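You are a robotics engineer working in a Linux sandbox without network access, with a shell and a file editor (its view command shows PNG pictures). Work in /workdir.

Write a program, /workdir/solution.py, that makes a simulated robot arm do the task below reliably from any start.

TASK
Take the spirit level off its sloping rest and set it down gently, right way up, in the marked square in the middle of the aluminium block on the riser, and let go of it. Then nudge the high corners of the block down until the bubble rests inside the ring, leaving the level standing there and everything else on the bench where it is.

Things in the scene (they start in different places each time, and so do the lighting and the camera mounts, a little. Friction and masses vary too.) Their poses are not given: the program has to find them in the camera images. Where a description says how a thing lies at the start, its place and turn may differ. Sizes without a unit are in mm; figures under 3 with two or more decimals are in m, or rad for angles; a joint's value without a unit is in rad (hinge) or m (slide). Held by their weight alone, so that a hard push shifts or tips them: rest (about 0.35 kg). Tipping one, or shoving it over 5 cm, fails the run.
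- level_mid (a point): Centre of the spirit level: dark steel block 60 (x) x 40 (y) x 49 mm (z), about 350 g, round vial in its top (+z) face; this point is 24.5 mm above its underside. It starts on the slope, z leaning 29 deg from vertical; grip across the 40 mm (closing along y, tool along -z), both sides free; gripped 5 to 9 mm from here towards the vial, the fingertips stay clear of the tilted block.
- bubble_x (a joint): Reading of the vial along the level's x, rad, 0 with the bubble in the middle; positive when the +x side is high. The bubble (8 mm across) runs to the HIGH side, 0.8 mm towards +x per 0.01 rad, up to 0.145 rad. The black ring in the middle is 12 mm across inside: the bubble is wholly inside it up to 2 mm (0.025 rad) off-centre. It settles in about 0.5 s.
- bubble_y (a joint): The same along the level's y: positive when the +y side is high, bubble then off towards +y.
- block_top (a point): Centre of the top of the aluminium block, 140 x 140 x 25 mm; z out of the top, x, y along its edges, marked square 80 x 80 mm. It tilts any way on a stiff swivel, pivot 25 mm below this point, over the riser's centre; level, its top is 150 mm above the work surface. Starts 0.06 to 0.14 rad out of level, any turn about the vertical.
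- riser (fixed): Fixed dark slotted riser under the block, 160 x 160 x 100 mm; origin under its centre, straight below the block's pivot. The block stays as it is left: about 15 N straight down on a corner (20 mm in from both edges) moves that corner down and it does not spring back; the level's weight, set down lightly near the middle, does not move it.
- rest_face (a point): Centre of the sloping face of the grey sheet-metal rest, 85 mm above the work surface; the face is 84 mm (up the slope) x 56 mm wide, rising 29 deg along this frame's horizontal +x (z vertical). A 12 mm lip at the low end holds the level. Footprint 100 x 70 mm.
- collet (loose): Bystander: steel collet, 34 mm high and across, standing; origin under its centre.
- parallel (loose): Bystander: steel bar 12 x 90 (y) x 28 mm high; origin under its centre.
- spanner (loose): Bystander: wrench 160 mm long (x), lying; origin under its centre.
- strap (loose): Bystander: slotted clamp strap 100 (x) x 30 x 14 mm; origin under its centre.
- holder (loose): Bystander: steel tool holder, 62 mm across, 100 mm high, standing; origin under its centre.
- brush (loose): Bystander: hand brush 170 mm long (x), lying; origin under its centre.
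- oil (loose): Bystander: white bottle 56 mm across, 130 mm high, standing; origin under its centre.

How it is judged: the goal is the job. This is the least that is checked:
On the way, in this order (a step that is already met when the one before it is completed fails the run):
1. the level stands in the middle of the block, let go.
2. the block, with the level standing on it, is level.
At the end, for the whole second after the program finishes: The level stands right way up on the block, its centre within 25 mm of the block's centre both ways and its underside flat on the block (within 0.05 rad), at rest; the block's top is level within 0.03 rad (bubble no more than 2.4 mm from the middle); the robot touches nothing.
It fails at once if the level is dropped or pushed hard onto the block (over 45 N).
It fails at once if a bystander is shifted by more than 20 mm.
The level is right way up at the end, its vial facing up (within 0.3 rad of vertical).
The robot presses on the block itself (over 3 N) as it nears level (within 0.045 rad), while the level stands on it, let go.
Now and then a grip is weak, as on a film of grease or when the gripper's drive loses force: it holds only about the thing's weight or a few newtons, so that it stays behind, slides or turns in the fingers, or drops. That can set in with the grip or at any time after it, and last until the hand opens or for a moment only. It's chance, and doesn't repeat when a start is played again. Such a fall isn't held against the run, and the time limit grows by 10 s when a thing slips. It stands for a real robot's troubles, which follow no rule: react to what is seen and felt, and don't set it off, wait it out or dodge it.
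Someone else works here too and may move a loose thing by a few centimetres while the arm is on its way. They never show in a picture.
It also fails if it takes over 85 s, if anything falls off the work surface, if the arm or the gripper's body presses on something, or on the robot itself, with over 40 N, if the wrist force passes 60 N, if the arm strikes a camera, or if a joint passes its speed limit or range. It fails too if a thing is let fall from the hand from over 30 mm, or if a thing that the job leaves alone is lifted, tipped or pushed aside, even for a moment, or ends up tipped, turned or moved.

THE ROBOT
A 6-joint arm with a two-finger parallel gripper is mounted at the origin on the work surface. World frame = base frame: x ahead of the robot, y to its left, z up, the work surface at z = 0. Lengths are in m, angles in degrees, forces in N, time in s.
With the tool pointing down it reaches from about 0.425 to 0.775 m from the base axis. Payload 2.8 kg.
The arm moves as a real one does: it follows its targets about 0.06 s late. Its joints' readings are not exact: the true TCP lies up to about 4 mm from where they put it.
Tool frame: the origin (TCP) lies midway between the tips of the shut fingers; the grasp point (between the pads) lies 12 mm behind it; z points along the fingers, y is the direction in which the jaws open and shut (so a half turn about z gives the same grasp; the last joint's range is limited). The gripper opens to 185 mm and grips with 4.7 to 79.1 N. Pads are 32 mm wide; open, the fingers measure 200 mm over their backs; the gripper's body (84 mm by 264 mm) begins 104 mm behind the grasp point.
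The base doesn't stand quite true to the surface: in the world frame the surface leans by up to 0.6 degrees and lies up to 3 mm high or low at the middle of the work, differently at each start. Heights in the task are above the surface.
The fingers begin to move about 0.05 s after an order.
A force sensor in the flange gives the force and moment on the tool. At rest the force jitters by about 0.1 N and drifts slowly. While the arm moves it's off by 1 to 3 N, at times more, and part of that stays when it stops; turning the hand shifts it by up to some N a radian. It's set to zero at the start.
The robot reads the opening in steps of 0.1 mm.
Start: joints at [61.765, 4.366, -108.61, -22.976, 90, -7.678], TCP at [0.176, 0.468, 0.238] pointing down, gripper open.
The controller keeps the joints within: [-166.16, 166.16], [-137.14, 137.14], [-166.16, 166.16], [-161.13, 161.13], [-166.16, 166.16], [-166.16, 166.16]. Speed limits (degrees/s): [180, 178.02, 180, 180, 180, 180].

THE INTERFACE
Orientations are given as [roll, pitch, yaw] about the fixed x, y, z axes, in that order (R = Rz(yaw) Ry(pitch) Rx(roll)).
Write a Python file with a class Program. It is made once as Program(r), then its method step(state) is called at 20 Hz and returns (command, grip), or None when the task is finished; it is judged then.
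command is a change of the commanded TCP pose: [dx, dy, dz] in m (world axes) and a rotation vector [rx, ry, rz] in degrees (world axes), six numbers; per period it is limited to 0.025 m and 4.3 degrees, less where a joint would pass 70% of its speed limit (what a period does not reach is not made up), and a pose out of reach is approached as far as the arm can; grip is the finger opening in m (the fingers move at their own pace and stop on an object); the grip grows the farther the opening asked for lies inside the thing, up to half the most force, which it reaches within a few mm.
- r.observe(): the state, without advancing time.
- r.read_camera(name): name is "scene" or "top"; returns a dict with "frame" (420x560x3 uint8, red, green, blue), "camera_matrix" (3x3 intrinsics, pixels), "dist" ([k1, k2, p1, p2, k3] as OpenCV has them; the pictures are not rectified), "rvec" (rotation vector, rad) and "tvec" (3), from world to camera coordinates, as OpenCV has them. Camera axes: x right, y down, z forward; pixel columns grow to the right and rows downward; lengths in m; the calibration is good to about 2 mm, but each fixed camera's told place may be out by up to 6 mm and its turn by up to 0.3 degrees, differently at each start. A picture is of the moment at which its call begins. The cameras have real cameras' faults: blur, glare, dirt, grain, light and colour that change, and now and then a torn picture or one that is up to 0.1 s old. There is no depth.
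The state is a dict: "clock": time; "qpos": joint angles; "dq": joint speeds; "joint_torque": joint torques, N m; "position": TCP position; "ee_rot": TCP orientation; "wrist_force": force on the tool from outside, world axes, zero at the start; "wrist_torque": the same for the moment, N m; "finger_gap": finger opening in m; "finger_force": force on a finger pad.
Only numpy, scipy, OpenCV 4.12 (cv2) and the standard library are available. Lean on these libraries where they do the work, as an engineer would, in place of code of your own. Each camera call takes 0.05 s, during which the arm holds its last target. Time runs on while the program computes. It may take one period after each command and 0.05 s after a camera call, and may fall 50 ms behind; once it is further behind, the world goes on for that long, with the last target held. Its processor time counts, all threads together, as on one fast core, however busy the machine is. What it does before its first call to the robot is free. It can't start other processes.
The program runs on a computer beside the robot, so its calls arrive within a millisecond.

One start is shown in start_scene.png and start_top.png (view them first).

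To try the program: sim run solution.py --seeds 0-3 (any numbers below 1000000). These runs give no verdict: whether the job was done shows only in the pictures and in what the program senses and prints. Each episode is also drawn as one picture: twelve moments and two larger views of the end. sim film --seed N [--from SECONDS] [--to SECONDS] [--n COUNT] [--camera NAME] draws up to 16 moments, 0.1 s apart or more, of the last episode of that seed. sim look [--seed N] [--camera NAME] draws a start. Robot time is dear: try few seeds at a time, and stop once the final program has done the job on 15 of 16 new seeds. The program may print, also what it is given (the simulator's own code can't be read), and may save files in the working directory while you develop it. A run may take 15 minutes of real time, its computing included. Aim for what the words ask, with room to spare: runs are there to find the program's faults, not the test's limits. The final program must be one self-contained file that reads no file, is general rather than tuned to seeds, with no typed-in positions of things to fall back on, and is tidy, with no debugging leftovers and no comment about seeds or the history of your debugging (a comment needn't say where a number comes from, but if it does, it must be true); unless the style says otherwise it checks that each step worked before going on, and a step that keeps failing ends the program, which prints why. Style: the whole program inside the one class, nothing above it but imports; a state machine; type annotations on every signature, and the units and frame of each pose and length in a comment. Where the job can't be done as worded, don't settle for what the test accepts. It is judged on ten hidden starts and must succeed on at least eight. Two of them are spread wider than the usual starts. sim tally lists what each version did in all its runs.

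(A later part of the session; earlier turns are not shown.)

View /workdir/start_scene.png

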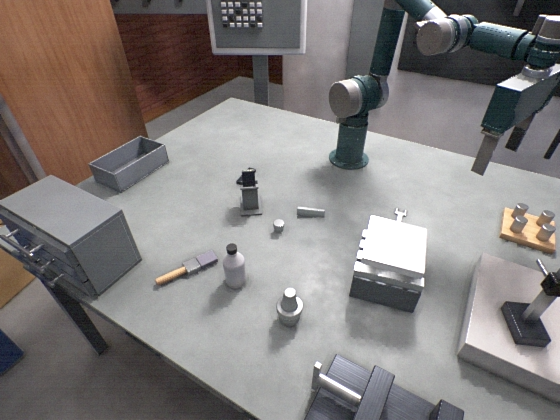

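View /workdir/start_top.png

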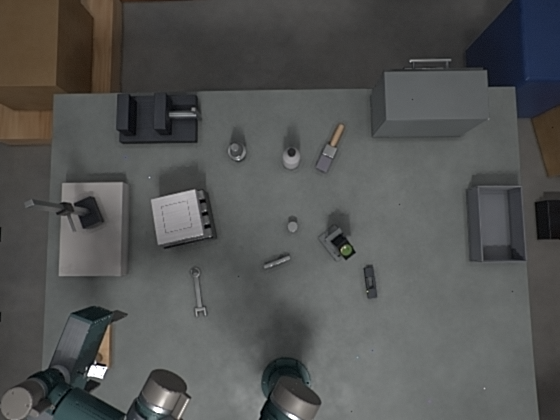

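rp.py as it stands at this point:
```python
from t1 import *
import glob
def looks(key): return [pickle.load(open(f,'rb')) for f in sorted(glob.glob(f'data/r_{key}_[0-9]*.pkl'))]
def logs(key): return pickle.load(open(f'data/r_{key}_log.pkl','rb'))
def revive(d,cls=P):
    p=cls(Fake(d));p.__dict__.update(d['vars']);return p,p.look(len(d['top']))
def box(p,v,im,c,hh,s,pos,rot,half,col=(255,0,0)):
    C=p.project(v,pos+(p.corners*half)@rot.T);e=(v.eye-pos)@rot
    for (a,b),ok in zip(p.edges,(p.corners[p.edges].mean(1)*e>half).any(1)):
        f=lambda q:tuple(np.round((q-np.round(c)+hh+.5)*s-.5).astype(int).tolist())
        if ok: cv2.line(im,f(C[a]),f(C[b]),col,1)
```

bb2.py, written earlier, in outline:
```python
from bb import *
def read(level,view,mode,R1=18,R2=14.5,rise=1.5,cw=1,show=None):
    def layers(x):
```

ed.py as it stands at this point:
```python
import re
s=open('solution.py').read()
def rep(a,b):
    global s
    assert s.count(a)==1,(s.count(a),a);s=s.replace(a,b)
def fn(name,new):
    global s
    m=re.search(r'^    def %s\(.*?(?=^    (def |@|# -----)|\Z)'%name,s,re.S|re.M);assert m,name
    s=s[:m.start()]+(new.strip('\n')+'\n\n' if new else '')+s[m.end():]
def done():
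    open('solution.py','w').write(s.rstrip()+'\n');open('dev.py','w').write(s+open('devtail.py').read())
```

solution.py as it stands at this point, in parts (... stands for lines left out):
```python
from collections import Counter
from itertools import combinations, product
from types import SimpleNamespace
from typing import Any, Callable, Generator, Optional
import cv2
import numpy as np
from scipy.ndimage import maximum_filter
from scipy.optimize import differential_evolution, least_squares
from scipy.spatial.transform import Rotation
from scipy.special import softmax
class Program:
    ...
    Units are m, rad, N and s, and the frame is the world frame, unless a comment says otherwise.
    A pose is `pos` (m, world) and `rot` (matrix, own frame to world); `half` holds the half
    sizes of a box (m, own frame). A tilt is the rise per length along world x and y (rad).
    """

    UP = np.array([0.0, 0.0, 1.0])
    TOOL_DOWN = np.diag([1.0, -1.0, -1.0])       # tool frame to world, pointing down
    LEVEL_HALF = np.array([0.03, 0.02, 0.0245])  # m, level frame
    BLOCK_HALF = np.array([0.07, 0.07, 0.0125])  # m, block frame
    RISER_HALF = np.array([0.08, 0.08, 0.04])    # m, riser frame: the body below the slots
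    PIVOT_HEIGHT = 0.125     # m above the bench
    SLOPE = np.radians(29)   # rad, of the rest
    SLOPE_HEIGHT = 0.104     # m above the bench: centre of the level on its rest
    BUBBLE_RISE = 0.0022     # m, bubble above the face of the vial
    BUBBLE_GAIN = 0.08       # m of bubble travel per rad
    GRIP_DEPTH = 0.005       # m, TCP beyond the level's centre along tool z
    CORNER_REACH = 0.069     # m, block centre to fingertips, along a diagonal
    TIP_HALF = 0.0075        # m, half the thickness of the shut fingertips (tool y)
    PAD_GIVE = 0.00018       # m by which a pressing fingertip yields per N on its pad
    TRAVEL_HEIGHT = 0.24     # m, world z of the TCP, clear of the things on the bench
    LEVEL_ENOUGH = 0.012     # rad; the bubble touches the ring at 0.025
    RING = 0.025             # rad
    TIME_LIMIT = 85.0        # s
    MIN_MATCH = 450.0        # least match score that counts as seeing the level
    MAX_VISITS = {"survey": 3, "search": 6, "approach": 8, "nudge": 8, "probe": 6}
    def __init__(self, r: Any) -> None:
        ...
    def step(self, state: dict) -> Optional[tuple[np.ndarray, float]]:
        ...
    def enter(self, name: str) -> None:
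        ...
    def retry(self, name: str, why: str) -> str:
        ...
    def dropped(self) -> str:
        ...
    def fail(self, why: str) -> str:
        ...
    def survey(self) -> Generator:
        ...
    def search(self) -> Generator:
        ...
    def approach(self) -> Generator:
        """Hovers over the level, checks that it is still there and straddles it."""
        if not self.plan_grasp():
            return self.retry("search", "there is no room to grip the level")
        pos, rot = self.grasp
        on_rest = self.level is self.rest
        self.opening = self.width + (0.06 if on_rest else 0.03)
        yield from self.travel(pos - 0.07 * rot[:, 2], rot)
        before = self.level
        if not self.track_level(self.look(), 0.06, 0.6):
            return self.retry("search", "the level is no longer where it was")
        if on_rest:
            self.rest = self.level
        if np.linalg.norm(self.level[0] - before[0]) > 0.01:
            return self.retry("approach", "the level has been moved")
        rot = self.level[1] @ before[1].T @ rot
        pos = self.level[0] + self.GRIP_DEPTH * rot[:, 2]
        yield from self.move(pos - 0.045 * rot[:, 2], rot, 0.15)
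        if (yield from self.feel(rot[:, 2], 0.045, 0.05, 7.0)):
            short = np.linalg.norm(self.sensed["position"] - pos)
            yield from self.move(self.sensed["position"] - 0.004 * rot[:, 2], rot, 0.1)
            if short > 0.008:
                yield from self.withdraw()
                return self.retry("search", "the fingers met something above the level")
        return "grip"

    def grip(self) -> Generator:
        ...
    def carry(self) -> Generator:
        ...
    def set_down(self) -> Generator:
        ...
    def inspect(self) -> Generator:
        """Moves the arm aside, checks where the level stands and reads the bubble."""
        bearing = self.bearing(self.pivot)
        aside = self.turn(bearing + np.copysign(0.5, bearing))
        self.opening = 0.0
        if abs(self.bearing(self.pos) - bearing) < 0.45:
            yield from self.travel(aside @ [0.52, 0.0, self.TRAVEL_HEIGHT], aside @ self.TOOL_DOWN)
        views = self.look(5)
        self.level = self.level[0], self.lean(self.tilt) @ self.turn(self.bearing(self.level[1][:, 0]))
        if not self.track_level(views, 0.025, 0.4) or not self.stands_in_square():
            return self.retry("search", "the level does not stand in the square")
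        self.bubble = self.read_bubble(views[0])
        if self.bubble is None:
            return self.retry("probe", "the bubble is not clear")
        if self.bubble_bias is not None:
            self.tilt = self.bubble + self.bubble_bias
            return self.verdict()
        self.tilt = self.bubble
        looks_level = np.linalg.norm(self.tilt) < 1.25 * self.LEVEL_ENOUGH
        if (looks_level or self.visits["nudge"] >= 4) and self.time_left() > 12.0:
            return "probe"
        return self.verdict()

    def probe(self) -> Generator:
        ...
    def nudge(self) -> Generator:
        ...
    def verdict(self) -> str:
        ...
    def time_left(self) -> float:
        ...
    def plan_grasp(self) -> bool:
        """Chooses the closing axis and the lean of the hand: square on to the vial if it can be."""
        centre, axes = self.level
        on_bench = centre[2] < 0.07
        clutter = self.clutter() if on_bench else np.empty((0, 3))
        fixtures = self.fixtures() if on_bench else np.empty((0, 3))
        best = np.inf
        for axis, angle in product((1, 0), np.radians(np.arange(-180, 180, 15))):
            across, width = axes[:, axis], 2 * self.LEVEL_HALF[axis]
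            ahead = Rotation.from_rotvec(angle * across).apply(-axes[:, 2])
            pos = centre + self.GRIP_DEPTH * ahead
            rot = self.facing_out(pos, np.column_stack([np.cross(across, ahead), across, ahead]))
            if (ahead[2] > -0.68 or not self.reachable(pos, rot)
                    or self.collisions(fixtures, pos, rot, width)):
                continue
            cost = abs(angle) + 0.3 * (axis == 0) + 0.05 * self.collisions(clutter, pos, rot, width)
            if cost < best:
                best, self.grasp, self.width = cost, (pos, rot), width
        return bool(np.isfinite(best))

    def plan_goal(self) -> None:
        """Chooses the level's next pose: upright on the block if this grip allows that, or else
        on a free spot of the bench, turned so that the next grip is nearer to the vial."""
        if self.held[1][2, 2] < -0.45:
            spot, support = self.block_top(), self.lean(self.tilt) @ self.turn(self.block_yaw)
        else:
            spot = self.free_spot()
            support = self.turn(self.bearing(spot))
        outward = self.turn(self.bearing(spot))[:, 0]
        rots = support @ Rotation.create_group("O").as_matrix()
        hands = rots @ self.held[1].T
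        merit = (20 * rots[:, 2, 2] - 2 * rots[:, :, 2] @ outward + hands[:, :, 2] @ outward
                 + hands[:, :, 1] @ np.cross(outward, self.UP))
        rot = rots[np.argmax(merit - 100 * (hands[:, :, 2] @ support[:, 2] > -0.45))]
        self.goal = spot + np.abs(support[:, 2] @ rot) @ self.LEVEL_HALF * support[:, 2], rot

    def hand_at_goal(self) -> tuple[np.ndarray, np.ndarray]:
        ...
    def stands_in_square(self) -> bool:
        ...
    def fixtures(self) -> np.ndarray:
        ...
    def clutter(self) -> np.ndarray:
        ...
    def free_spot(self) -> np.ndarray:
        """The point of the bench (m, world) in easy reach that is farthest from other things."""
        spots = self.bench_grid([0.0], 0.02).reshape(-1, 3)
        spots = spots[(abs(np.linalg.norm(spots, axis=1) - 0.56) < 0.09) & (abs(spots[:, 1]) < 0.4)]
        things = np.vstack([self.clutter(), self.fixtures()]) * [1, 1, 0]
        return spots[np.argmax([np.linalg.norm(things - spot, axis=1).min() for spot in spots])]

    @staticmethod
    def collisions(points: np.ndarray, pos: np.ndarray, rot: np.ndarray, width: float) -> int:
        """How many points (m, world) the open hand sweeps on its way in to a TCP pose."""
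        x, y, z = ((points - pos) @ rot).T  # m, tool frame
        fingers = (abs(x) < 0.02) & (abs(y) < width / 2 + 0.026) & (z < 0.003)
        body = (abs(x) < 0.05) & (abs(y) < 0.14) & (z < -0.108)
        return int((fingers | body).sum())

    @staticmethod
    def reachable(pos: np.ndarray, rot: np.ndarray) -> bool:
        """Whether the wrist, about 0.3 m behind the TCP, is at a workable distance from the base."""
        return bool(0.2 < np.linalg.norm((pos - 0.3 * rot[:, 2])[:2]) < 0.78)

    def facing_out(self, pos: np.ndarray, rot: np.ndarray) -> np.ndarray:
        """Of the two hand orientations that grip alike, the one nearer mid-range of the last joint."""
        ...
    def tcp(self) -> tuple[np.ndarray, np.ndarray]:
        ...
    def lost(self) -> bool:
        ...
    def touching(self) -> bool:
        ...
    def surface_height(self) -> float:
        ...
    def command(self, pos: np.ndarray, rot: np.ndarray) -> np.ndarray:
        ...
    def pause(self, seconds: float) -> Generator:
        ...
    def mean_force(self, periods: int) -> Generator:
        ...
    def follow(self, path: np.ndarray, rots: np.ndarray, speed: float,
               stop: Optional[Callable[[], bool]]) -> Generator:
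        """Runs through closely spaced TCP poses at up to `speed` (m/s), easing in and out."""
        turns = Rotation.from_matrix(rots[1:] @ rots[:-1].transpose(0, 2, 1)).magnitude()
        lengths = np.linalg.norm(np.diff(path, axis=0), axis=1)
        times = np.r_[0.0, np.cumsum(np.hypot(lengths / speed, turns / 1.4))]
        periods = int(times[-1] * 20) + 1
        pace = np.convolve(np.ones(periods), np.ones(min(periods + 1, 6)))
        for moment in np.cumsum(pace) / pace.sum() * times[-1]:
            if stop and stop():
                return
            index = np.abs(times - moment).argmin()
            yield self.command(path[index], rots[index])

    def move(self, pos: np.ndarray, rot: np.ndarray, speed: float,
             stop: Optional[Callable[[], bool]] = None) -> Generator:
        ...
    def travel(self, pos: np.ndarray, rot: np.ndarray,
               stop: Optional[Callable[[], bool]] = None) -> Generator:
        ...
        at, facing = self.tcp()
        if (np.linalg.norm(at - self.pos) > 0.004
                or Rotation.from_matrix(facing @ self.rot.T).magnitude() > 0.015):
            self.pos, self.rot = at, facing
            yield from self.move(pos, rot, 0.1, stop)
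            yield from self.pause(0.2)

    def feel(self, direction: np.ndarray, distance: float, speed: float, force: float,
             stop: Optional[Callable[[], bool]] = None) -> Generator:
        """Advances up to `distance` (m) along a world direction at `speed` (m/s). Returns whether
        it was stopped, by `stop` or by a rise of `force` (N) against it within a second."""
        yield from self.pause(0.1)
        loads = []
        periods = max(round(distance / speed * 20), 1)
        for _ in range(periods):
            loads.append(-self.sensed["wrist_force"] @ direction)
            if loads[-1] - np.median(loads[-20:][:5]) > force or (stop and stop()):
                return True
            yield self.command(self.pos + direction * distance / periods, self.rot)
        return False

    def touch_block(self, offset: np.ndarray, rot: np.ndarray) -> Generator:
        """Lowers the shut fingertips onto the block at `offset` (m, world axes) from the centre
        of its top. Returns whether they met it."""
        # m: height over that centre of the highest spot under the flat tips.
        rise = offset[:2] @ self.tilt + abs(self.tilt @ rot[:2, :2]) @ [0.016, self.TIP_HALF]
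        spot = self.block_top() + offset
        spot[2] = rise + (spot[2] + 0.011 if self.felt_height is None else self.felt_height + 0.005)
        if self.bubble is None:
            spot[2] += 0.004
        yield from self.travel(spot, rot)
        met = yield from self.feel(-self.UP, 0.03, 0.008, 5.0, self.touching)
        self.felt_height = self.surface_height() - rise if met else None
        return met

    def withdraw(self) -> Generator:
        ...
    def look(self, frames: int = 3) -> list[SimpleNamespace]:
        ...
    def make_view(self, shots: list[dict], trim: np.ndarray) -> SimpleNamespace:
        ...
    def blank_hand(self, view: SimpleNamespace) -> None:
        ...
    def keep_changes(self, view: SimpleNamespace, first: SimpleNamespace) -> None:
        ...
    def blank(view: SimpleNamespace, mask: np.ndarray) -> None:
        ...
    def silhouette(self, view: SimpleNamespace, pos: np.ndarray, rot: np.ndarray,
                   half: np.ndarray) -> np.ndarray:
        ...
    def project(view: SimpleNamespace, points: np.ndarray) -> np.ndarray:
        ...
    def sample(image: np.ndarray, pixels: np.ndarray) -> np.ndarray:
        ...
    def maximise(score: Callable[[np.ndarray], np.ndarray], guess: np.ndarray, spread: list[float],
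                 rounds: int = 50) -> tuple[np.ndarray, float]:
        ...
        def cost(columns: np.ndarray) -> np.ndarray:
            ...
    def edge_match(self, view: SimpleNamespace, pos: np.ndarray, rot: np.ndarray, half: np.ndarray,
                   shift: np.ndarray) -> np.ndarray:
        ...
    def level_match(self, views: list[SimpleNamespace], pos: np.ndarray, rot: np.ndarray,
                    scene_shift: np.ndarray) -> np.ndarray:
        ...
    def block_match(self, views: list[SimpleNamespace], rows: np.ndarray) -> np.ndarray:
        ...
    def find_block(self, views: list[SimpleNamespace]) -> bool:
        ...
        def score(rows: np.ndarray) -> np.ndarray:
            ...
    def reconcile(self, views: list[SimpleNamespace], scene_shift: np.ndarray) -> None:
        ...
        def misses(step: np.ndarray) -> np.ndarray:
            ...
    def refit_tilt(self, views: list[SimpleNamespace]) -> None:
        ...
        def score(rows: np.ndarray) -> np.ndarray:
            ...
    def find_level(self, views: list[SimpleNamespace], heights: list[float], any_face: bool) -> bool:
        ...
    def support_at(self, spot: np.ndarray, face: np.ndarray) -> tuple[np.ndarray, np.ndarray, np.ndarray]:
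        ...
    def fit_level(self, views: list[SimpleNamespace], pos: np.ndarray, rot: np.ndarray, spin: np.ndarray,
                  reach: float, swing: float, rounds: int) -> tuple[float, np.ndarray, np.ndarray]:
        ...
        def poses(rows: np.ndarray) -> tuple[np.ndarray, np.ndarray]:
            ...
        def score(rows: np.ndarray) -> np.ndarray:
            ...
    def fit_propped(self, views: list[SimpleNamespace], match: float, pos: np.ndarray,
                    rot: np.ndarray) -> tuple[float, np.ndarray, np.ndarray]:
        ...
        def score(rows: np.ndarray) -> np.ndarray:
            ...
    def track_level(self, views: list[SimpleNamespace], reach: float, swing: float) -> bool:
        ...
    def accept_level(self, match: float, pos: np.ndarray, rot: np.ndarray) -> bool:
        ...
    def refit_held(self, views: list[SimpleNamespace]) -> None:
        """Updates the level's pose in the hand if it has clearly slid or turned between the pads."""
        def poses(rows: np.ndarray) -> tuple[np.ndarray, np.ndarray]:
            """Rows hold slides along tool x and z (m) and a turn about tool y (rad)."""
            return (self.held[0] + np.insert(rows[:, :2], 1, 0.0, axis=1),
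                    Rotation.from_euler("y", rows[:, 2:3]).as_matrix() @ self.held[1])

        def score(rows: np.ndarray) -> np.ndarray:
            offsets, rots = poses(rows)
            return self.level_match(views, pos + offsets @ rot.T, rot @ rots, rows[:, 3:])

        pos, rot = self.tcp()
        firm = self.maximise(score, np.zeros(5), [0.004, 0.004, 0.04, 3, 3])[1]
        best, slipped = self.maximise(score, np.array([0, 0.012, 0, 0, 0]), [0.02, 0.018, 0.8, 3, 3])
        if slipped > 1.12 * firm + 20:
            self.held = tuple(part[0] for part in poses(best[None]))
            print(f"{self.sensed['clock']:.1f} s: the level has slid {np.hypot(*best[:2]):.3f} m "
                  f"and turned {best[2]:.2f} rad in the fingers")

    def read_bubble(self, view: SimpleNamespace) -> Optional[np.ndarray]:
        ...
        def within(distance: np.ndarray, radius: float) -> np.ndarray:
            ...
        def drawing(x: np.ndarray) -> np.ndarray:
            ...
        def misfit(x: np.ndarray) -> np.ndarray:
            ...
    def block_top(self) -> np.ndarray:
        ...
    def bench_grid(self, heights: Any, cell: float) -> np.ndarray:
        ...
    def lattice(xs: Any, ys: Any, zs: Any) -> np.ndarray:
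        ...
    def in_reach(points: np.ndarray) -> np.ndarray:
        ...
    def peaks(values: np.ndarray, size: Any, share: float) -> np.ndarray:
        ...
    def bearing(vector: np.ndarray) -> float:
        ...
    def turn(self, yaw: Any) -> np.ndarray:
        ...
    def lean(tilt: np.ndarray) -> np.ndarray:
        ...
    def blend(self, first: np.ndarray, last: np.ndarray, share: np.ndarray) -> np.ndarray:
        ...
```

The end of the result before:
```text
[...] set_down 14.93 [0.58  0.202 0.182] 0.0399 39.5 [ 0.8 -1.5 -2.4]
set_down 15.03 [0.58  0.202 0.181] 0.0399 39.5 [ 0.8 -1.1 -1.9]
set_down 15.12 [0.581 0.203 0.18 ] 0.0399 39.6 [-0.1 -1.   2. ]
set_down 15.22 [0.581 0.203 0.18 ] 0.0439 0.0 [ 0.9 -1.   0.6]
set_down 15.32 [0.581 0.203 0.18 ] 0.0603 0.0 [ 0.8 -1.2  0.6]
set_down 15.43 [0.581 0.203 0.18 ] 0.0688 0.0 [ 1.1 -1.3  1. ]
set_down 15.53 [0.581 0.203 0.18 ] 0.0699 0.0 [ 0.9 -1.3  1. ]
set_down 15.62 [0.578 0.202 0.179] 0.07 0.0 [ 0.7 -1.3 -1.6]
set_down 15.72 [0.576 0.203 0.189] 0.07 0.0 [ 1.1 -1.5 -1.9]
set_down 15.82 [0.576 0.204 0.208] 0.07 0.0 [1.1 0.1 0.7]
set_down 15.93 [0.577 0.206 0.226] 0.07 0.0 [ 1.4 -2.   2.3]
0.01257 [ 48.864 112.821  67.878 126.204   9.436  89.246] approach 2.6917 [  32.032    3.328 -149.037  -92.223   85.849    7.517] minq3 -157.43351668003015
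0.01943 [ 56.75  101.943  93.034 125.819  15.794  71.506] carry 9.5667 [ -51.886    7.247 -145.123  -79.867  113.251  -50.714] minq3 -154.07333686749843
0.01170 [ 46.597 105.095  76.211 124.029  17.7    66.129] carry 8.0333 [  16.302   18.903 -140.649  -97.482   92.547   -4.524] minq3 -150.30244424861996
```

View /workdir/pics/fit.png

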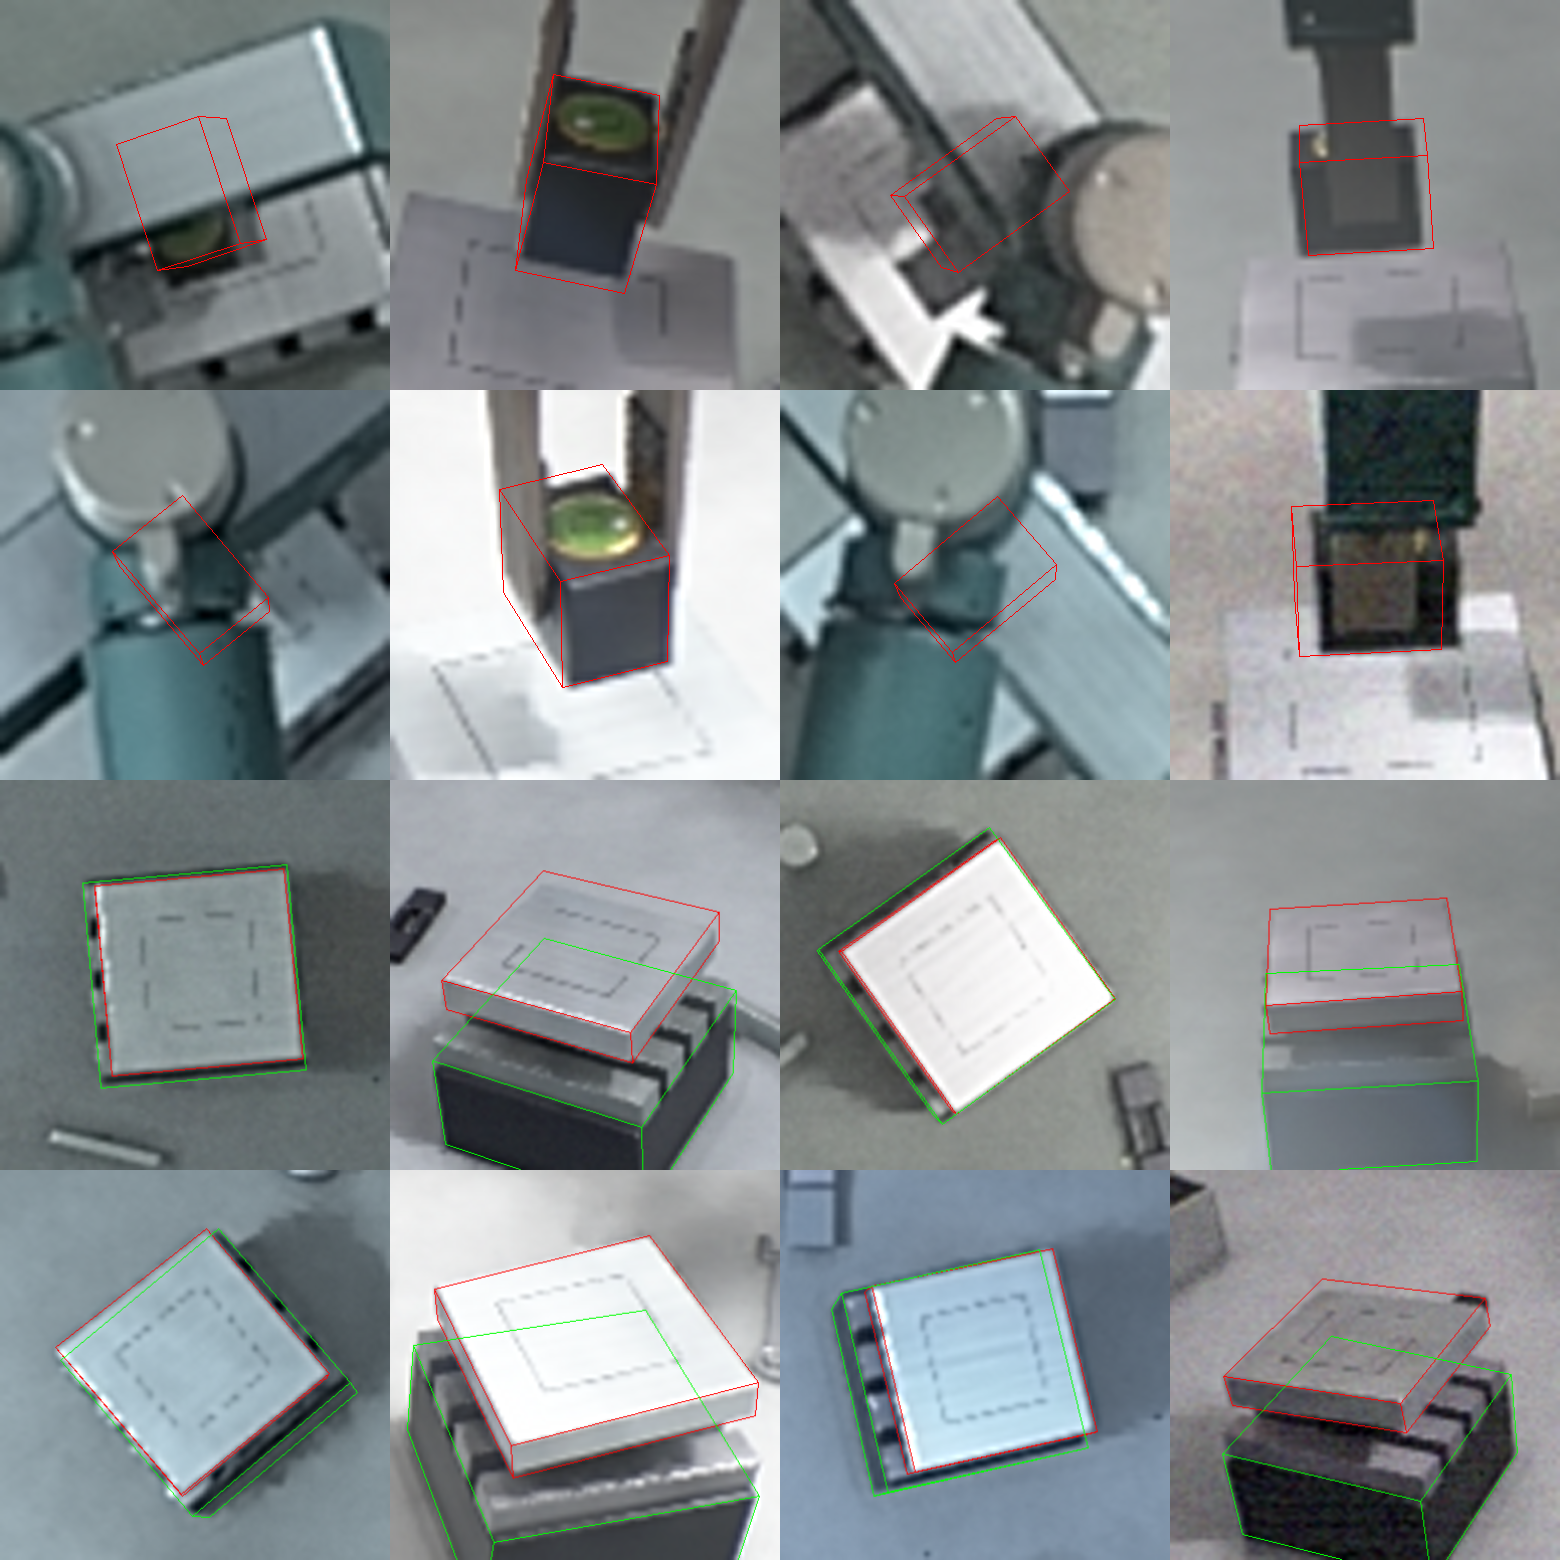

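```bash
cd /workdir; cat > kin.py <<'E'
from rp import *
from scipy.optimize import least_squares
L=[l for f in glob.glob('data/r_*_log.pkl') for l in pickle.load(open(f,'rb'))[0][::10]]
q=np.radians([l['qpos'] for l in L]);p=np.array([l['position'] for l in L]);R=Rotation.from_euler('xyz',[l['ee_rot'] for l in L],degrees=True)
E=lambda a,v:Rotation.from_euler(a,v)
import itertools
for s5 in(1,-1):
  R1=E('z',q[:,0]);R2=R1*E('y',-q[:,1]);R3=R2*E('y',-q[:,2]);
  for s3,s4 in itertools.product((1,-1),repeat=2):
   for s2 in (1,-1):
    R2=R1*E('y',s2*q[:,1]);R3=R2*E('y',s3*q[:,2]);R4=R3*E('y',s4*q[:,3]);R5=R4*E('z',s5*q[:,4])
    for s6 in(1,-1):
        R6=R5*E('y',s6*q[:,5]);T=R6.inv()*R;e=(T*T.mean().inv()).magnitude().max()
        if e<.05:
            A=np.stack([np.tile([0,0,1.],(len(q),1)),R1.apply([1,0,0]),R1.apply([0,1,0]),R2.apply([0,0,1]),R3.apply([0,0,1]),R4.apply([0,0,1]),R.apply([0,0,1])],-1).reshape(-1,7)
            c=np.linalg.lstsq(A,p.ravel())[0];print(s2,s3,s4,s5,s6,e,T.mean().as_matrix().round(2).tolist(),(c*1e3),abs(A@c-p.ravel()).max())
E
python3 kin.py
cat > bf.py <<'E'
from rp import *
import bb2
G=[]
for f in sorted(glob.glob('data/r_*_log.pkl')):
    k=f.split('_')[1];L=looks(k);I=[d for d in L if d['vars']['state']=='inspect']
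    if not I: continue
    p,V=revive(I[0]);p.track_level(V,.025,.4);t=p.read_bubble(V[0])
    if t is None: continue
    for d in L[:2]: d['vars']['trim']={'top':np.zeros(2),'scene':np.zeros(2)}
    d=L[0]
    for c in('top','scene'): d[c]=(d[c]+L[1][c])[:6]
    G.append((k,d,t))
pickle.dump(G,open('data/bf.pk','wb'))
E
python3 bf.py
cat > bf2.py <<'E'
from rp import *
import copy
from multiprocessing import Pool
cv2.setNumThreads(0)
G=pickle.load(open('data/bf.pk','rb'))
def run(o):
  pw,rw,hb,mark,grp=o
  class Q(P):
    BLOCK_HALF=np.array([hb,hb,.0125])
    def em(self,view,pos,rot,half,shift,low=False):
        corners=self.project(view,pos[:,None]+(self.corners*half)@rot.transpose(0,2,1));eye=np.einsum("ni,nij->nj",view.eye-pos,rot)
        vis=(self.corners[self.edges].mean(axis=1)*eye[:,None]>half)
        vis=(vis[...,:2] if low else vis).any(2)
        a,b=((corners+shift[:,None])[:,e,None] for e in self.edges.T);run=b-a
        g=self.sample(view.gradient,a+np.linspace(.06,.94,16)[:,None]*run);ln=np.linalg.norm(run,axis=-1)
        r=(g[...,0]*run[...,1]-g[...,1]*run[...,0])/ln
        r=abs(r.reshape(len(r),12,grp,-1).mean(3))
        return (((r+.05)**pw).mean(2)*ln[...,0]*vis).sum(1)*4
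    def block_match(self,views,rows):
        foot=np.column_stack([rows[:,:2],np.zeros(len(rows))]);up=self.turn(rows[:,2]);rot=self.lean(rows[:,3:5])@up
        block=foot+.125*self.UP+.0125*rot[:,:,2];riser=foot+.04*self.UP;t=0
        for v,s in zip(views,(0*rows[:,5:],rows[:,5:])):
            t=t+self.em(v,block,rot,self.BLOCK_HALF,s)+rw*self.em(v,riser,up,self.RISER_HALF,s,True)
            if mark:
                if not hasattr(v,'line'): v.line=np.sqrt(cv2.GaussianBlur(cv2.morphologyEx(v.rgb.mean(2),cv2.MORPH_BLACKHAT,np.ones((3,3))),(0,0),.7))
                u=np.linspace(-.04,.04,12);m=np.vstack([np.c_[u,0*u+.04,0*u+.0125]@self.turn(a*np.pi/2) for a in range(4)])
                t=t+mark*self.sample(v.line,self.project(v,block[:,None]+m@rot.transpose(0,2,1))+s[:,None]).mean(1)
        return t
  E=[];t0=time.process_time()
  for k,d,t in G:
    p,V=revive(copy.deepcopy(d),Q);p.find_block(V);E.append(np.linalg.norm(p.tilt-t))
  return o,(np.array(E)*1e3).round().astype(int),round(np.mean(E)*1e3),round((time.process_time()-t0)/len(G),2)
for r in Pool(4).map(run,[(1,.5,.07,0,4),(.5,.5,.07,0,4),(.5,.5,.07,0,2),(.5,1,.07,0,2),(.5,.5,.069,0,2),(.5,.5,.07,300,2),(.5,.5,.07,700,2),(1,.5,.07,1500,2)]): print(*r)
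E
OMP_NUM_THREADS=1 python3 bf2.py
```

```text
1 -1 1 1 -1 1.4946834900704542e-15 [[-0.0, -1.0, -0.0], [-0.0, 0.0, -1.0], [1.0, -0.0, -0.0]] [263.58   0.    66.82 363.94 277.5  212.33 279.65] 6.938893903907228e-16
(1, 0.5, 0.07, 0, 4) [11 36 11  6  2  8 27 54 71 10 89 22 37 30 61 71 27] 34 0.73
(0.5, 0.5, 0.07, 0, 4) [22 39 19  6  6 10 31 41 70  3 91 81 37 31 64 70 27] 38 0.73
(0.5, 0.5, 0.07, 0, 2) [  2  41  14   8   3   8  30  64  70  21  91  74  38  26  10  71 104] 40 0.73
(0.5, 1, 0.07, 0, 2) [12 42 19  6  5  7 29 60 72 25 89 70 45 30 10 72 25] 36 0.71
(0.5, 0.5, 0.069, 0, 2) [ 14  46  27  19  25  17  24  55  73  11  92  64  45  17   5  75 102] 42 0.72
(0.5, 0.5, 0.07, 300, 2) [ 7 40 13  2 11  7 28 30 71 16 45 29 37 26  6 71 27] 27 0.74
(0.5, 0.5, 0.07, 700, 2) [14 38  7  7  1  3 24 29 69 18 46 88 38 26  7 72 27] 30 0.74
(1, 0.5, 0.07, 1500, 2) [10 40 10  3  6  8 25 33 70 23 89  8 37 30  4 71 26] 29 0.73
```

```bash
cd /workdir; cat > bf3.py <<'E'
from rp import *
import copy
G=pickle.load(open('data/bf.pk','rb'));o=[]
for i in(1,7,8,10,12,15):
    k,d,t=G[i];p,V=revive(copy.deepcopy(d));p.find_block(V)
    f=lambda r:p.block_match(V,r)
    a=p.maximise(f,np.r_[p.pivot[:2],p.block_yaw,p.tilt,0,0],[.01,.01,.08,.02,.02,6,6]);b=p.maximise(f,np.r_[p.pivot[:2],p.block_yaw,t,0,0],[.01,.01,.08,.005,.005,6,6]);print(k,a,b)
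    v=V[1];c=p.project(v,p.pivot)
    for x in(None,a[0],b[0]):
        im=crop(v.rgb,c,37,4).copy()
        if x is not None:
            R=p.lean(x[3:5])@p.turn(x[2]);w=copy.copy(v);w.projection=np.array([[1,0,x[5]],[0,1,x[6]],[0,0,1]])@v.projection
            box(p,w,im,c,37,4,np.r_[x[:2],.125]+.0125*R[:,2],R,p.BLOCK_HALF);box(p,w,im,c,37,4,np.r_[x[:2],.04],p.turn(x[2]),p.RISER_HALF,(0,255,0))
        o.append(im)
save('fit',grid(o,6))
E
python3 bf3.py
```

View /workdir/pics/fit.png

```text
0.00134 (array([ 0.621,  0.091,  0.506,  0.048, -0.046,  0.445, -2.366]), np.float64(3877.5809997730453)) (array([ 0.622,  0.091,  0.505,  0.078, -0.052,  0.466, -2.288]), np.float64(3836.4557969895177))
0.01257 (array([ 0.435, -0.135,  0.615,  0.01 ,  0.027,  1.156,  2.729]), np.float64(3503.842552575659)) (array([ 0.435, -0.135,  0.616,  0.04 ,  0.063,  1.232,  3.593]), np.float64(3466.4232137387417))
0.01328 (array([ 0.583, -0.244,  0.209, -0.005,  0.088, -2.019, -0.314]), np.float64(3592.0867294332734)) (array([ 0.584, -0.244,  0.219,  0.058,  0.096, -2.292,  0.608]), np.float64(3281.179708138549))
0.01685 (array([ 0.52 , -0.047,  0.069, -0.03 ,  0.018,  0.411, -3.568]), np.float64(3404.8013793461705)) (array([ 0.523, -0.047,  0.069,  0.06 ,  0.006, -0.136, -2.408]), np.float64(2852.0094763359007))
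0.01943 (array([ 0.564,  0.222,  0.737, -0.033,  0.141, -2.758,  1.327]), np.float64(3987.396005230985)) (array([ 0.565,  0.221,  0.739, -0.011,  0.116, -2.364,  1.395]), np.float64(3847.550803054508))
0.02795 (array([ 0.583,  0.256,  0.791, -0.062,  0.137, -0.598, -0.967]), np.float64(3567.4835155301926)) (array([ 0.584,  0.256,  0.784, -0.016,  0.09 , -0.844, -0.992]), np.float64(3512.3566994960865))
```

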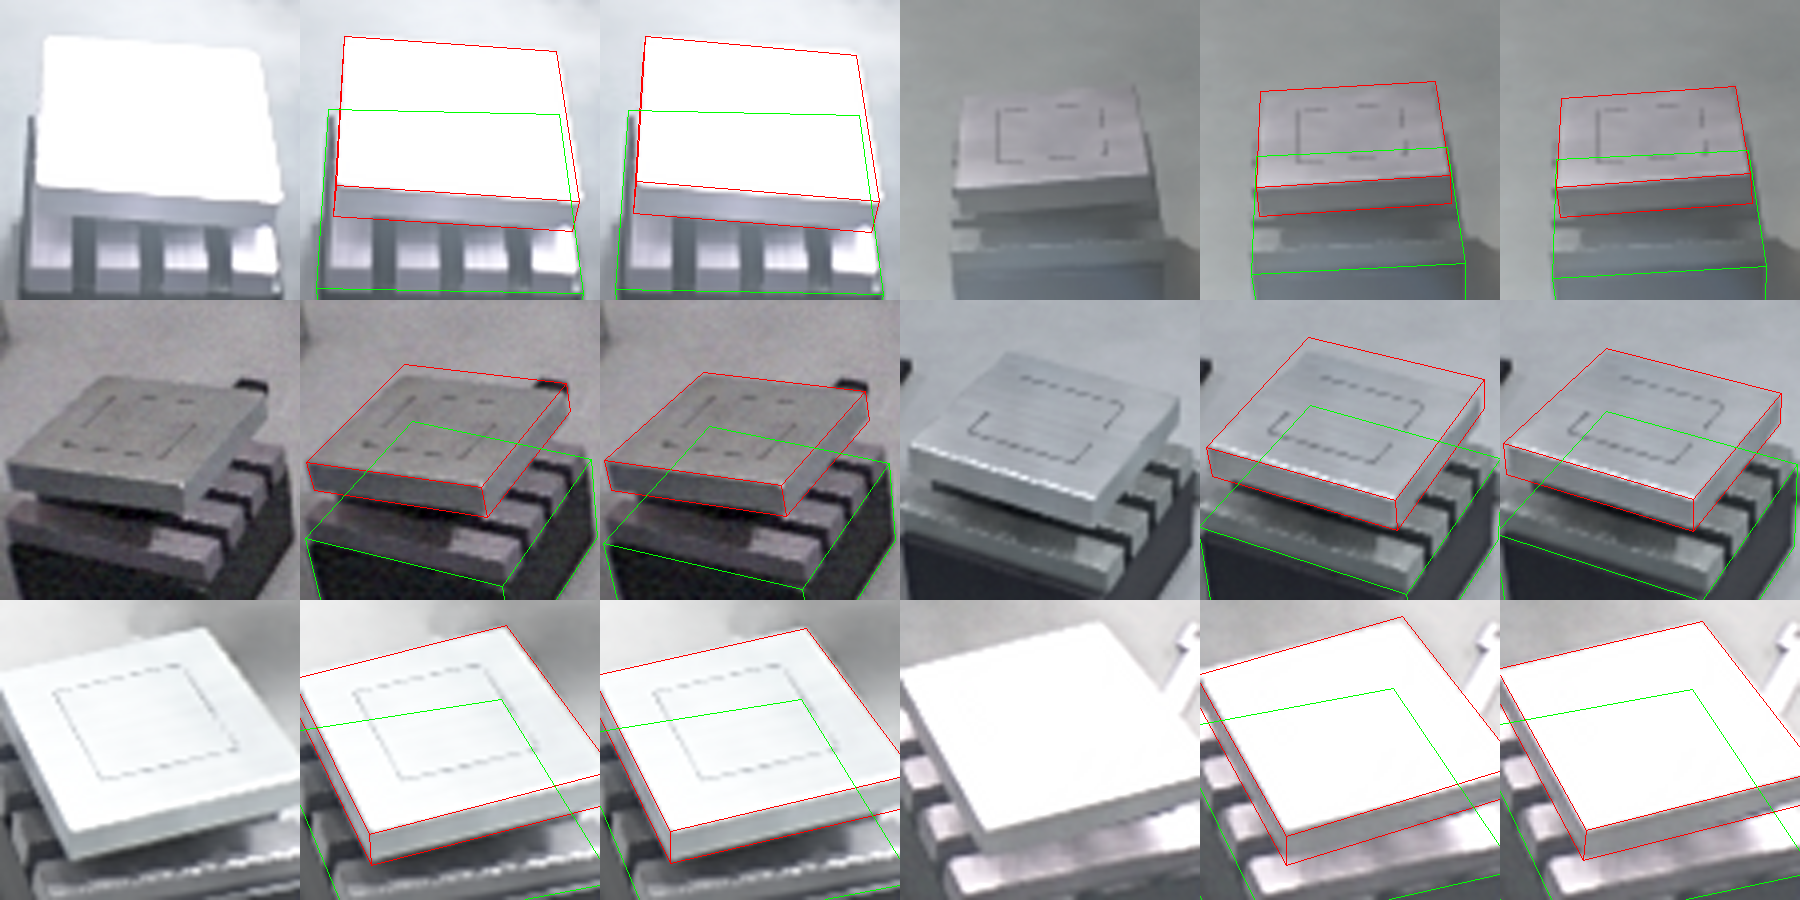

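```bash
cd /workdir; sed -i -e 's/pw,rw,hb,mark,grp=o/pw,rw,hb,mark,grp,rh=o/' -e 's/^    BLOCK_HALF=np.array(\[hb,hb,.0125\])/    BLOCK_HALF=np.array([hb,hb,.0125]);RISER_HALF=np.array([.08,.08,rh\/2])/' -e 's/riser=foot+.04\*/riser=foot+rh\/2*/' -e '$d' bf2.py
echo 'for r in Pool(4).map(run,[(1,.5,.07,0,4,h) for h in(.074,.077,.082,.084,.086)]+[(1,0,.07,0,4,.08),(.5,0,.07,0,2,.08),(.5,0,.07,500,2,.08),(.5,.2,.07,500,2,.084),(1,.2,.07,1000,4,.084),(1,0,.07,1000,4,.084),(.5,.5,.07,0,2,.084)]): print(*r)' >> bf2.py; OMP_NUM_THREADS=1 python3 bf2.py
```

```text
(1, 0.5, 0.07, 0, 4, 0.074) [ 51  48  19  14  16  14  19  37  70  11  89  15  37  25  26  70 101] 39 0.66
(1, 0.5, 0.07, 0, 4, 0.077) [27 38 14  5  5 13 16 29 69 10 43 16 37 25  8 71 27] 27 0.66
(1, 0.5, 0.07, 0, 4, 0.082) [59 37 13  8  5  7 13 51 70 15 89 24 38 27 53 70 26] 36 0.65
(1, 0.5, 0.07, 0, 4, 0.084) [43 39 16 12 16  5 13 42 71 13 89 19 37 31 22 70 26] 33 0.65
(1, 0.5, 0.07, 0, 4, 0.086) [30 41 20  5 18  4 10 23 71 15 89 14 36 28 12 71 26] 30 0.67
(1, 0, 0.07, 0, 4, 0.08) [11 43 21 14  5 10 25 31 70 17 89 11 35 26  9 70 26] 30 0.68
(0.5, 0, 0.07, 0, 2, 0.08) [ 14  45  15  14   2  11  28  67  70   5  96  77  36  23  10  71 103] 40 0.66
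(0.5, 0, 0.07, 500, 2, 0.08) [20 44 11  9  5  3 17 24 70 24 88 79 35 30  3 72 28] 33 0.68
(0.5, 0.2, 0.07, 500, 2, 0.084) [15 31  9  4  9  4 26 23 70 25 47 13 36 33  7 73 27] 27 0.69
(1, 0.2, 0.07, 1000, 4, 0.084) [19 39 15  7 11  5 17 23 71 16 89 15 35 30 13 71 29] 30 0.67
(1, 0, 0.07, 1000, 4, 0.084) [13 39 16  4  2  5 24 24 70 10 89  6 35 31  7 70 27] 28 0.68
(0.5, 0.5, 0.07, 0, 2, 0.084) [29 33  9  6 22 12 21 39 72 18 89 82 39 29 16 58 26] 35 0.66
```

```bash
cd /workdir; cat > e3.py <<'E'
from ed import *
rep('''    LEVEL_HALF = ''','''    # m: shoulder height, sideways offset, upper arm, forearm, wrist link, wrist to TCP.
    LINKS = (0.2636, 0.0668, 0.3639, 0.2775, 0.2123, 0.2797)
    JOINT_RANGE = np.radians([150, 125, 156, 150, 155, 150])  # rad either way, with room to spare
    LEVEL_HALF = ''')
rep('''    @staticmethod
    def reachable''','''    def reachable''')
fn('reachable','''
    def reachable(self, pos: np.ndarray, rot: np.ndarray) -> bool:
        """Whether the arm takes a TCP pose, and the way down to it, with room to spare."""
        hover = pos - self.HOVER * rot[:, 2]
        path = np.array([pos, hover, np.r_[hover[:2], max(hover[2], self.TRAVEL_HEIGHT)]])
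        joints = self.joint_angles(path, np.array([rot] * len(path)))
        return bool((abs(joints) < self.JOINT_RANGE).all() and (abs(joints[:, [2, 4]]) > 0.3).all())

    def joint_angles(self, path: np.ndarray, rots: np.ndarray) -> np.ndarray:
        """Inverse kinematics, elbow up: a row of joint angles (rad) for each of many TCP poses."""
        shoulder, offset, upper, fore, link, hand = self.LINKS
        x, y, z = (path - hand * rots[:, :, 2]).T
        reach = np.sqrt(np.maximum(x ** 2 + y ** 2 - offset ** 2, 0))
        base = np.arctan2(y, x) - np.arctan2(offset, reach)
        flange = self.turn(-base) @ rots @ np.array([[0, 0, 1], [-1, 0, 0], [0, -1, 0]])
        pitch, bend, roll = Rotation.from_matrix(flange).as_euler("YZY").T
        out, up = reach - link * np.sin(pitch), z - shoulder - link * np.cos(pitch)
        elbow = np.arccos(np.clip((out ** 2 + up ** 2 - upper ** 2 - fore ** 2) / (2 * upper * fore), -1, 1))
        lift = np.arctan2(out, up) - np.arctan2(fore * np.sin(elbow), upper + fore * np.cos(elbow))
        return np.column_stack([base, lift, -elbow, pitch - lift - elbow, bend, -roll])
''')
rep('''    CORNER_REACH = ''','''    HOVER = 0.07             # m, back from the grip along tool z
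    CORNER_REACH = ''')
rep('pos - 0.07 * rot','pos - self.HOVER * rot')
rep('np.arange(-180, 180, 15)','np.arange(-180, 180, 7.5)')
rep('''        times = np.r_[0.0, np.cumsum(np.hypot(lengths / speed, turns / 1.4))]
''','''        swings = abs(np.diff(self.joint_angles(path, rots), axis=0)).max(axis=1)
        times = np.r_[0.0, np.cumsum(np.maximum(np.hypot(lengths / speed, turns / 1.4), swings / 1.7))]
''')
rep('''        rot = rots[np.argmax(merit - 100 * (hands[:, :, 2] @ support[:, 2] > -0.45))]
''','''        possible = [hand[2, 2] < -0.4 and self.reachable(spot + 0.02 * self.UP, hand) for hand in hands]
        rot = rots[np.argmax(merit + 100 * np.array(possible))]
''')
fn('feel','''
    def feel(self, direction: np.ndarray, distance: float, speed: float, force: float,
             stop: Optional[Callable[[], bool]] = None) -> Generator:
        """Advances up to `distance` (m) along a world direction at `speed` (m/s). Returns whether
        it was stopped, by `stop` or by a quick and lasting rise of `force` (N) against it."""
        yield from self.pause(0.1)
        loads = []
        periods = max(round(distance / speed * 20), 1)
        for _ in range(periods):
            if stop and stop():
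                return True
            loads.append(-self.sensed["wrist_force"] @ direction)
            unloaded = np.median(loads[-20:][:5])
            if loads[-1] - unloaded > force:
                yield from self.pause(0.2)
                if -self.sensed["wrist_force"] @ direction - unloaded > 0.8 * force:
                    return True
            yield self.command(self.pos + direction * distance / periods, self.rot)
        return False
''')
rep('''        if self.bubble is None:
            spot[2] += 0.004''','''        if self.bubble is None and not self.visits["nudge"]:
            spot[2] += 0.009  # the tilt is known only from the block's outline''')
rep('''            return self.level_match(views, pos + offsets @ rot.T, rot @ rots, rows[:, 3:])

        pos, rot = self.tcp()
''','''            unlikely = 4000 * abs(rows[:, 0])  # its weight draws it along z rather than x
            return self.level_match(views, pos + offsets @ rot.T, rot @ rots, rows[:, 3:]) - unlikely

        pos, rot = self.tcp()
        self.blank(views[0], np.ones(views[0].shade.shape, bool))  # from above the arm hides it
''')
rep('if slipped > 1.12 * firm + 20:','if slipped > 1.15 * firm + 60:')
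rep('[0.004, 0.004, 0.04, 3, 3]','[0.007, 0.007, 0.05, 3, 3]')
done()
E
python3 e3.py; cat > a5.py <<'E'
from rp import *
class Q(P):
    def maximise(s,*a):
        r=P.maximise(*a);print(r[0],round(r[1]),end=' | ');return r
for f in sorted(glob.glob('data/r_*_log.pkl')):
    k=f.split('_')[1]
    for d in looks(k):
        if d['vars']['state']=='set_down':
            p,V=revive(d,Q);print(k,end=' ');p.refit_held(V);a,b=p.tcp();print(abs(np.degrees(p.joint_angles(a[None],b[None]))-p.sensed['qpos']).max().round(2))
E
python3 a5.py; sim run dev.py --seeds 15,19-25 | grep -v -e drawn -e 'inspect level' -e expected
```

```text
0.00102 [-0.     0.    -0.     1.379 -0.344] 637 | [-0.    -0.     0.002  1.35  -0.261] 637 | 0.02
0.00134 [-0.     0.003  0.007 -0.197 -0.544] 525 | [-0.001  0.004  0.003 -0.171 -0.47 ] 524 | 0.02
0.00148 [-0.    -0.001  0.031  1.39  -0.042] 568 | [-0.    -0.001  0.027  1.348 -0.203] 568 | 0.02
0.00152 [-0.     0.003 -0.034  0.998 -0.407] 590 | [-0.001  0.003 -0.033  0.859 -0.178] 590 | 0.02
0.00403 [-0.    -0.002 -0.05  -0.873 -0.191] 533 | [ 0.    -0.003 -0.055 -0.805  0.062] 533 | 0.02
0.00767 [-0.    -0.002  0.05  -0.255 -0.333] 551 | [-0.    -0.001  0.074 -0.149 -0.48 ] 564 | 0.02
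0.01170 [-0.005  0.002 -0.021  1.167 -0.367] 426 | [-0.004  0.001 -0.023  1.277 -0.366] 427 | 0.02
0.01257 [ 0.002  0.001 -0.049 -0.996  0.022] 541 | [ 0.002  0.001 -0.049 -0.976  0.045] 541 | 0.02
0.01328 [ 0.    -0.007  0.046 -0.199 -0.375] 504 | [-0.    -0.006  0.052 -0.297 -0.731] 503 | 0.02
0.01402 [-0.    -0.003  0.009 -1.041 -0.65 ] 500 | [-0.    -0.002  0.136 -2.031 -0.78 ] 525 | 0.02
0.01685 [-0.     0.002  0.003  1.629 -0.29 ] 604 | [-0.     0.002  0.006  1.599 -0.214] 604 | 0.02
0.01713 [-0.    -0.002 -0.018 -1.411 -1.014] 613 | [-0.    -0.002 -0.02  -1.432 -1.15 ] 613 | 0.02
0.01943 [-0.     0.004 -0.045  1.005 -0.643] 776 | [-0.     0.005 -0.036  1.012 -0.65 ] 776 | 0.02
0.02011 [ 0.    -0.002  0.036  0.588  0.002] 488 | [ 0.    -0.001  0.042  0.466 -0.267] 488 | 0.02
0.02068 [0.    0.005 0.04  0.967 0.154] 646 | [ 0.     0.005  0.039  1.011 -0.084] 645 | 0.02
0.02795 [-0.004 -0.    -0.025 -0.909 -0.48 ] 674 | [-0.005  0.001 -0.024 -0.844 -0.617] 674 | 0.02
0.03928 [-0.001  0.    -0.021  1.167 -0.15 ] 687 | [-0.001  0.001 -0.023  1.116 -0.316] 688 | 0.02
seed 15: ran (40.73 s, 2.02 s of it while the program computed)
  peaks (forces smoothed over 0.04 s; joint_speed as a share of its limit): {'wrist_N': 23.6, 'joint_speed': 0.57}
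  printed:
    key 0.00767
       survey level 1196 [ 0.4114 -0.1663  0.104 ] [  0.  -29.   -5.8] off 
       approach level 895 [ 0.4122 -0.1668  0.104 ] [  0.  -29.   -4.8] off 
    TOUCH [-0.0192  0.0065] fused [-0.0161  0.0017]
    38.6 s: done: the block is 0.003 rad out of level
    approach@0.1 grip@6.2 carry@8.0 set_down@10.5 inspect@14.7 nudge@16.0 inspect@22.1 probe@23.7 nudge@32.9 inspect@37.4 done@38.6
seed 19: ran (45.15 s, 2.25 s of it while the program computed)
  peaks (forces smoothed over 0.04 s; joint_speed as a share of its limit): {'wrist_N': 22.6, 'joint_speed': 0.54}
  printed:
    key 0.01348
       survey level 1275 [0.4044 0.2523 0.104 ] [  0.  -29.  -10.2] off 
       approach level 1257 [0.4045 0.2524 0.104 ] [ -0.  -29.  -10.3] off 
    43.9 s: done: the block is 0.010 rad out of level
    TOUCH [0.004  0.0037] fused [0.0063 0.0071]
    approach@0.1 grip@5.6 carry@7.4 set_down@9.9 inspect@13.8 nudge@15.3 inspect@21.9 nudge@24.0 inspect@28.4 nudge@29.6 inspect@34.1 probe@35.6 done@43.9
seed 20: ran (33.17 s, 1.93 s of it while the program computed)
  peaks (forces smoothed over 0.04 s; joint_speed as a share of its limit): {'wrist_N': 22.02, 'joint_speed': 0.52}
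  printed:
    key 0.02604
       survey level 1380 [0.6194 0.1443 0.104 ] [ -0.  -29.    6.1] off 
       approach level 1219 [0.6197 0.1448 0.104 ] [  0.  -29.    5.8] off 
    31.9 s: done: the block is 0.012 rad out of level
    TOUCH [-0.0032 -0.0085] fused [-0.0027 -0.0114]
    approach@0.1 grip@5.9 carry@7.7 set_down@10.7 inspect@14.8 nudge@16.0 inspect@21.9 probe@23.5 done@31.9
seed 21: ran (54.15 s, 2.65 s of it while the program computed)
  peaks (forces smoothed over 0.04 s; joint_speed as a share of its limit): {'wrist_N': 22.5, 'joint_speed': 0.54}
  printed:
    key 0.02840
       survey level 1222 [ 0.51   -0.0679  0.104 ] [  0.  -29.  -17.9] off 
       approach level 1176 [ 0.5099 -0.0683  0.104 ] [  0.  -29.  -17.3] off 
    52.9 s: done: the block is 0.006 rad out of level
    TOUCH [-0.0065 -0.0008] fused [ 0.0048 -0.0029]
    approach@0.1 grip@6.3 carry@8.3 set_down@10.7 inspect@15.3 nudge@16.5 inspect@22.9 nudge@24.6 inspect@29.4 nudge@30.9 inspect@36.2 nudge@37.9 inspect@42.5 probe@44.0 done@52.9
seed 22: ran (38.75 s, 1.85 s of it while the program computed)
  peaks (forces smoothed over 0.04 s; joint_speed as a share of its limit): {'wrist_N': 20.77, 'joint_speed': 0.52}
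  printed:
    key 0.00062
       survey level 1356 [0.6269 0.1979 0.104 ] [ -0.  -29.   11.6] off 
       approach level 1088 [0.6228 0.1963 0.104 ] [  0.  -29.   11.5] off 
    37.5 s: done: the block is 0.009 rad out of level
    TOUCH [-0.0131 -0.0041] fused [-0.0078 -0.0039]
    approach@0.1 grip@5.6 carry@7.4 set_down@9.9 inspect@13.6 nudge@14.7 inspect@20.6 nudge@22.3 inspect@27.5 probe@29.0 done@37.5
seed 23: ran (44.46 s, 3.21 s of it while the program computed)
  peaks (forces smoothed over 0.04 s; joint_speed as a share of its limit): {'wrist_N': 21.1, 'joint_speed': 0.54}
  printed:
    key 0.01068
       survey level 1231 [ 0.5836 -0.098   0.104 ] [ -0.  -29.   -6.8] off 
       approach level 1220 [ 0.5835 -0.0978  0.104 ] [ -0. -29.  -6.] off 
    9.1 s: the level slipped out of the fingers; next: search
       search level 1261 [ 0.583  -0.1012  0.104 ] [ -0.  -29.   -4.3] off 
       approach level 1250 [ 0.5834 -0.0994  0.104 ] [ -0.  -29.   -5.8] off 
    43.2 s: done: the block is 0.010 rad out of level
    TOUCH [-0.0078 -0.0082] fused [-0.0066 -0.0075]
    approach@0.1 grip@6.2 carry@7.9 search@9.1 approach@12.2 grip@18.5 carry@20.2 set_down@22.6 inspect@27.1 nudge@28.2 inspect@33.7 probe@35.2 done@43.2
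seed 24: ran (33.17 s, 1.52 s of it while the program computed)
  peaks (forces smoothed over 0.04 s; joint_speed as a share of its limit): {'wrist_N': 20.08, 'joint_speed': 0.54}
  printed:
    key 0.00923
       survey level 1292 [0.4391 0.288  0.104 ] [ -0.  -29.   12.9] off 
       approach level 1276 [0.439  0.2871 0.104 ] [  0.  -29.   13.7] off 
    31.9 s: done: the block is 0.011 rad out of level
    TOUCH [0.0123 0.0029] fused [0.0107 0.0006]
    approach@0.1 grip@5.2 carry@7.1 set_down@9.9 inspect@14.5 nudge@15.9 inspect@22.2 probe@23.7 done@31.9
seed 25: ran (44.21 s, 2.26 s of it while the program computed)
  peaks (forces smoothed over 0.04 s; joint_speed as a share of its limit): {'wrist_N': 22.09, 'joint_speed': 0.54}
  printed:
    key 0.00580
       survey level 1123 [ 0.4328 -0.3055  0.104 ] [  0.  -29.    3.3] off 
       approach level 1104 [ 0.4331 -0.3059  0.104 ] [  0.  -29.    3.5] off 
    42.9 s: done: the block is 0.008 rad out of level
    TOUCH [-0.0159  0.002 ] fused [-0.0082  0.0004]
    approach@0.1 grip@6.7 carry@8.5 set_down@10.9 inspect@14.8 nudge@15.9 inspect@21.4 nudge@22.8 inspect@27.7 nudge@29.3 inspect@33.5 probe@35.1 done@42.9
8 run
```

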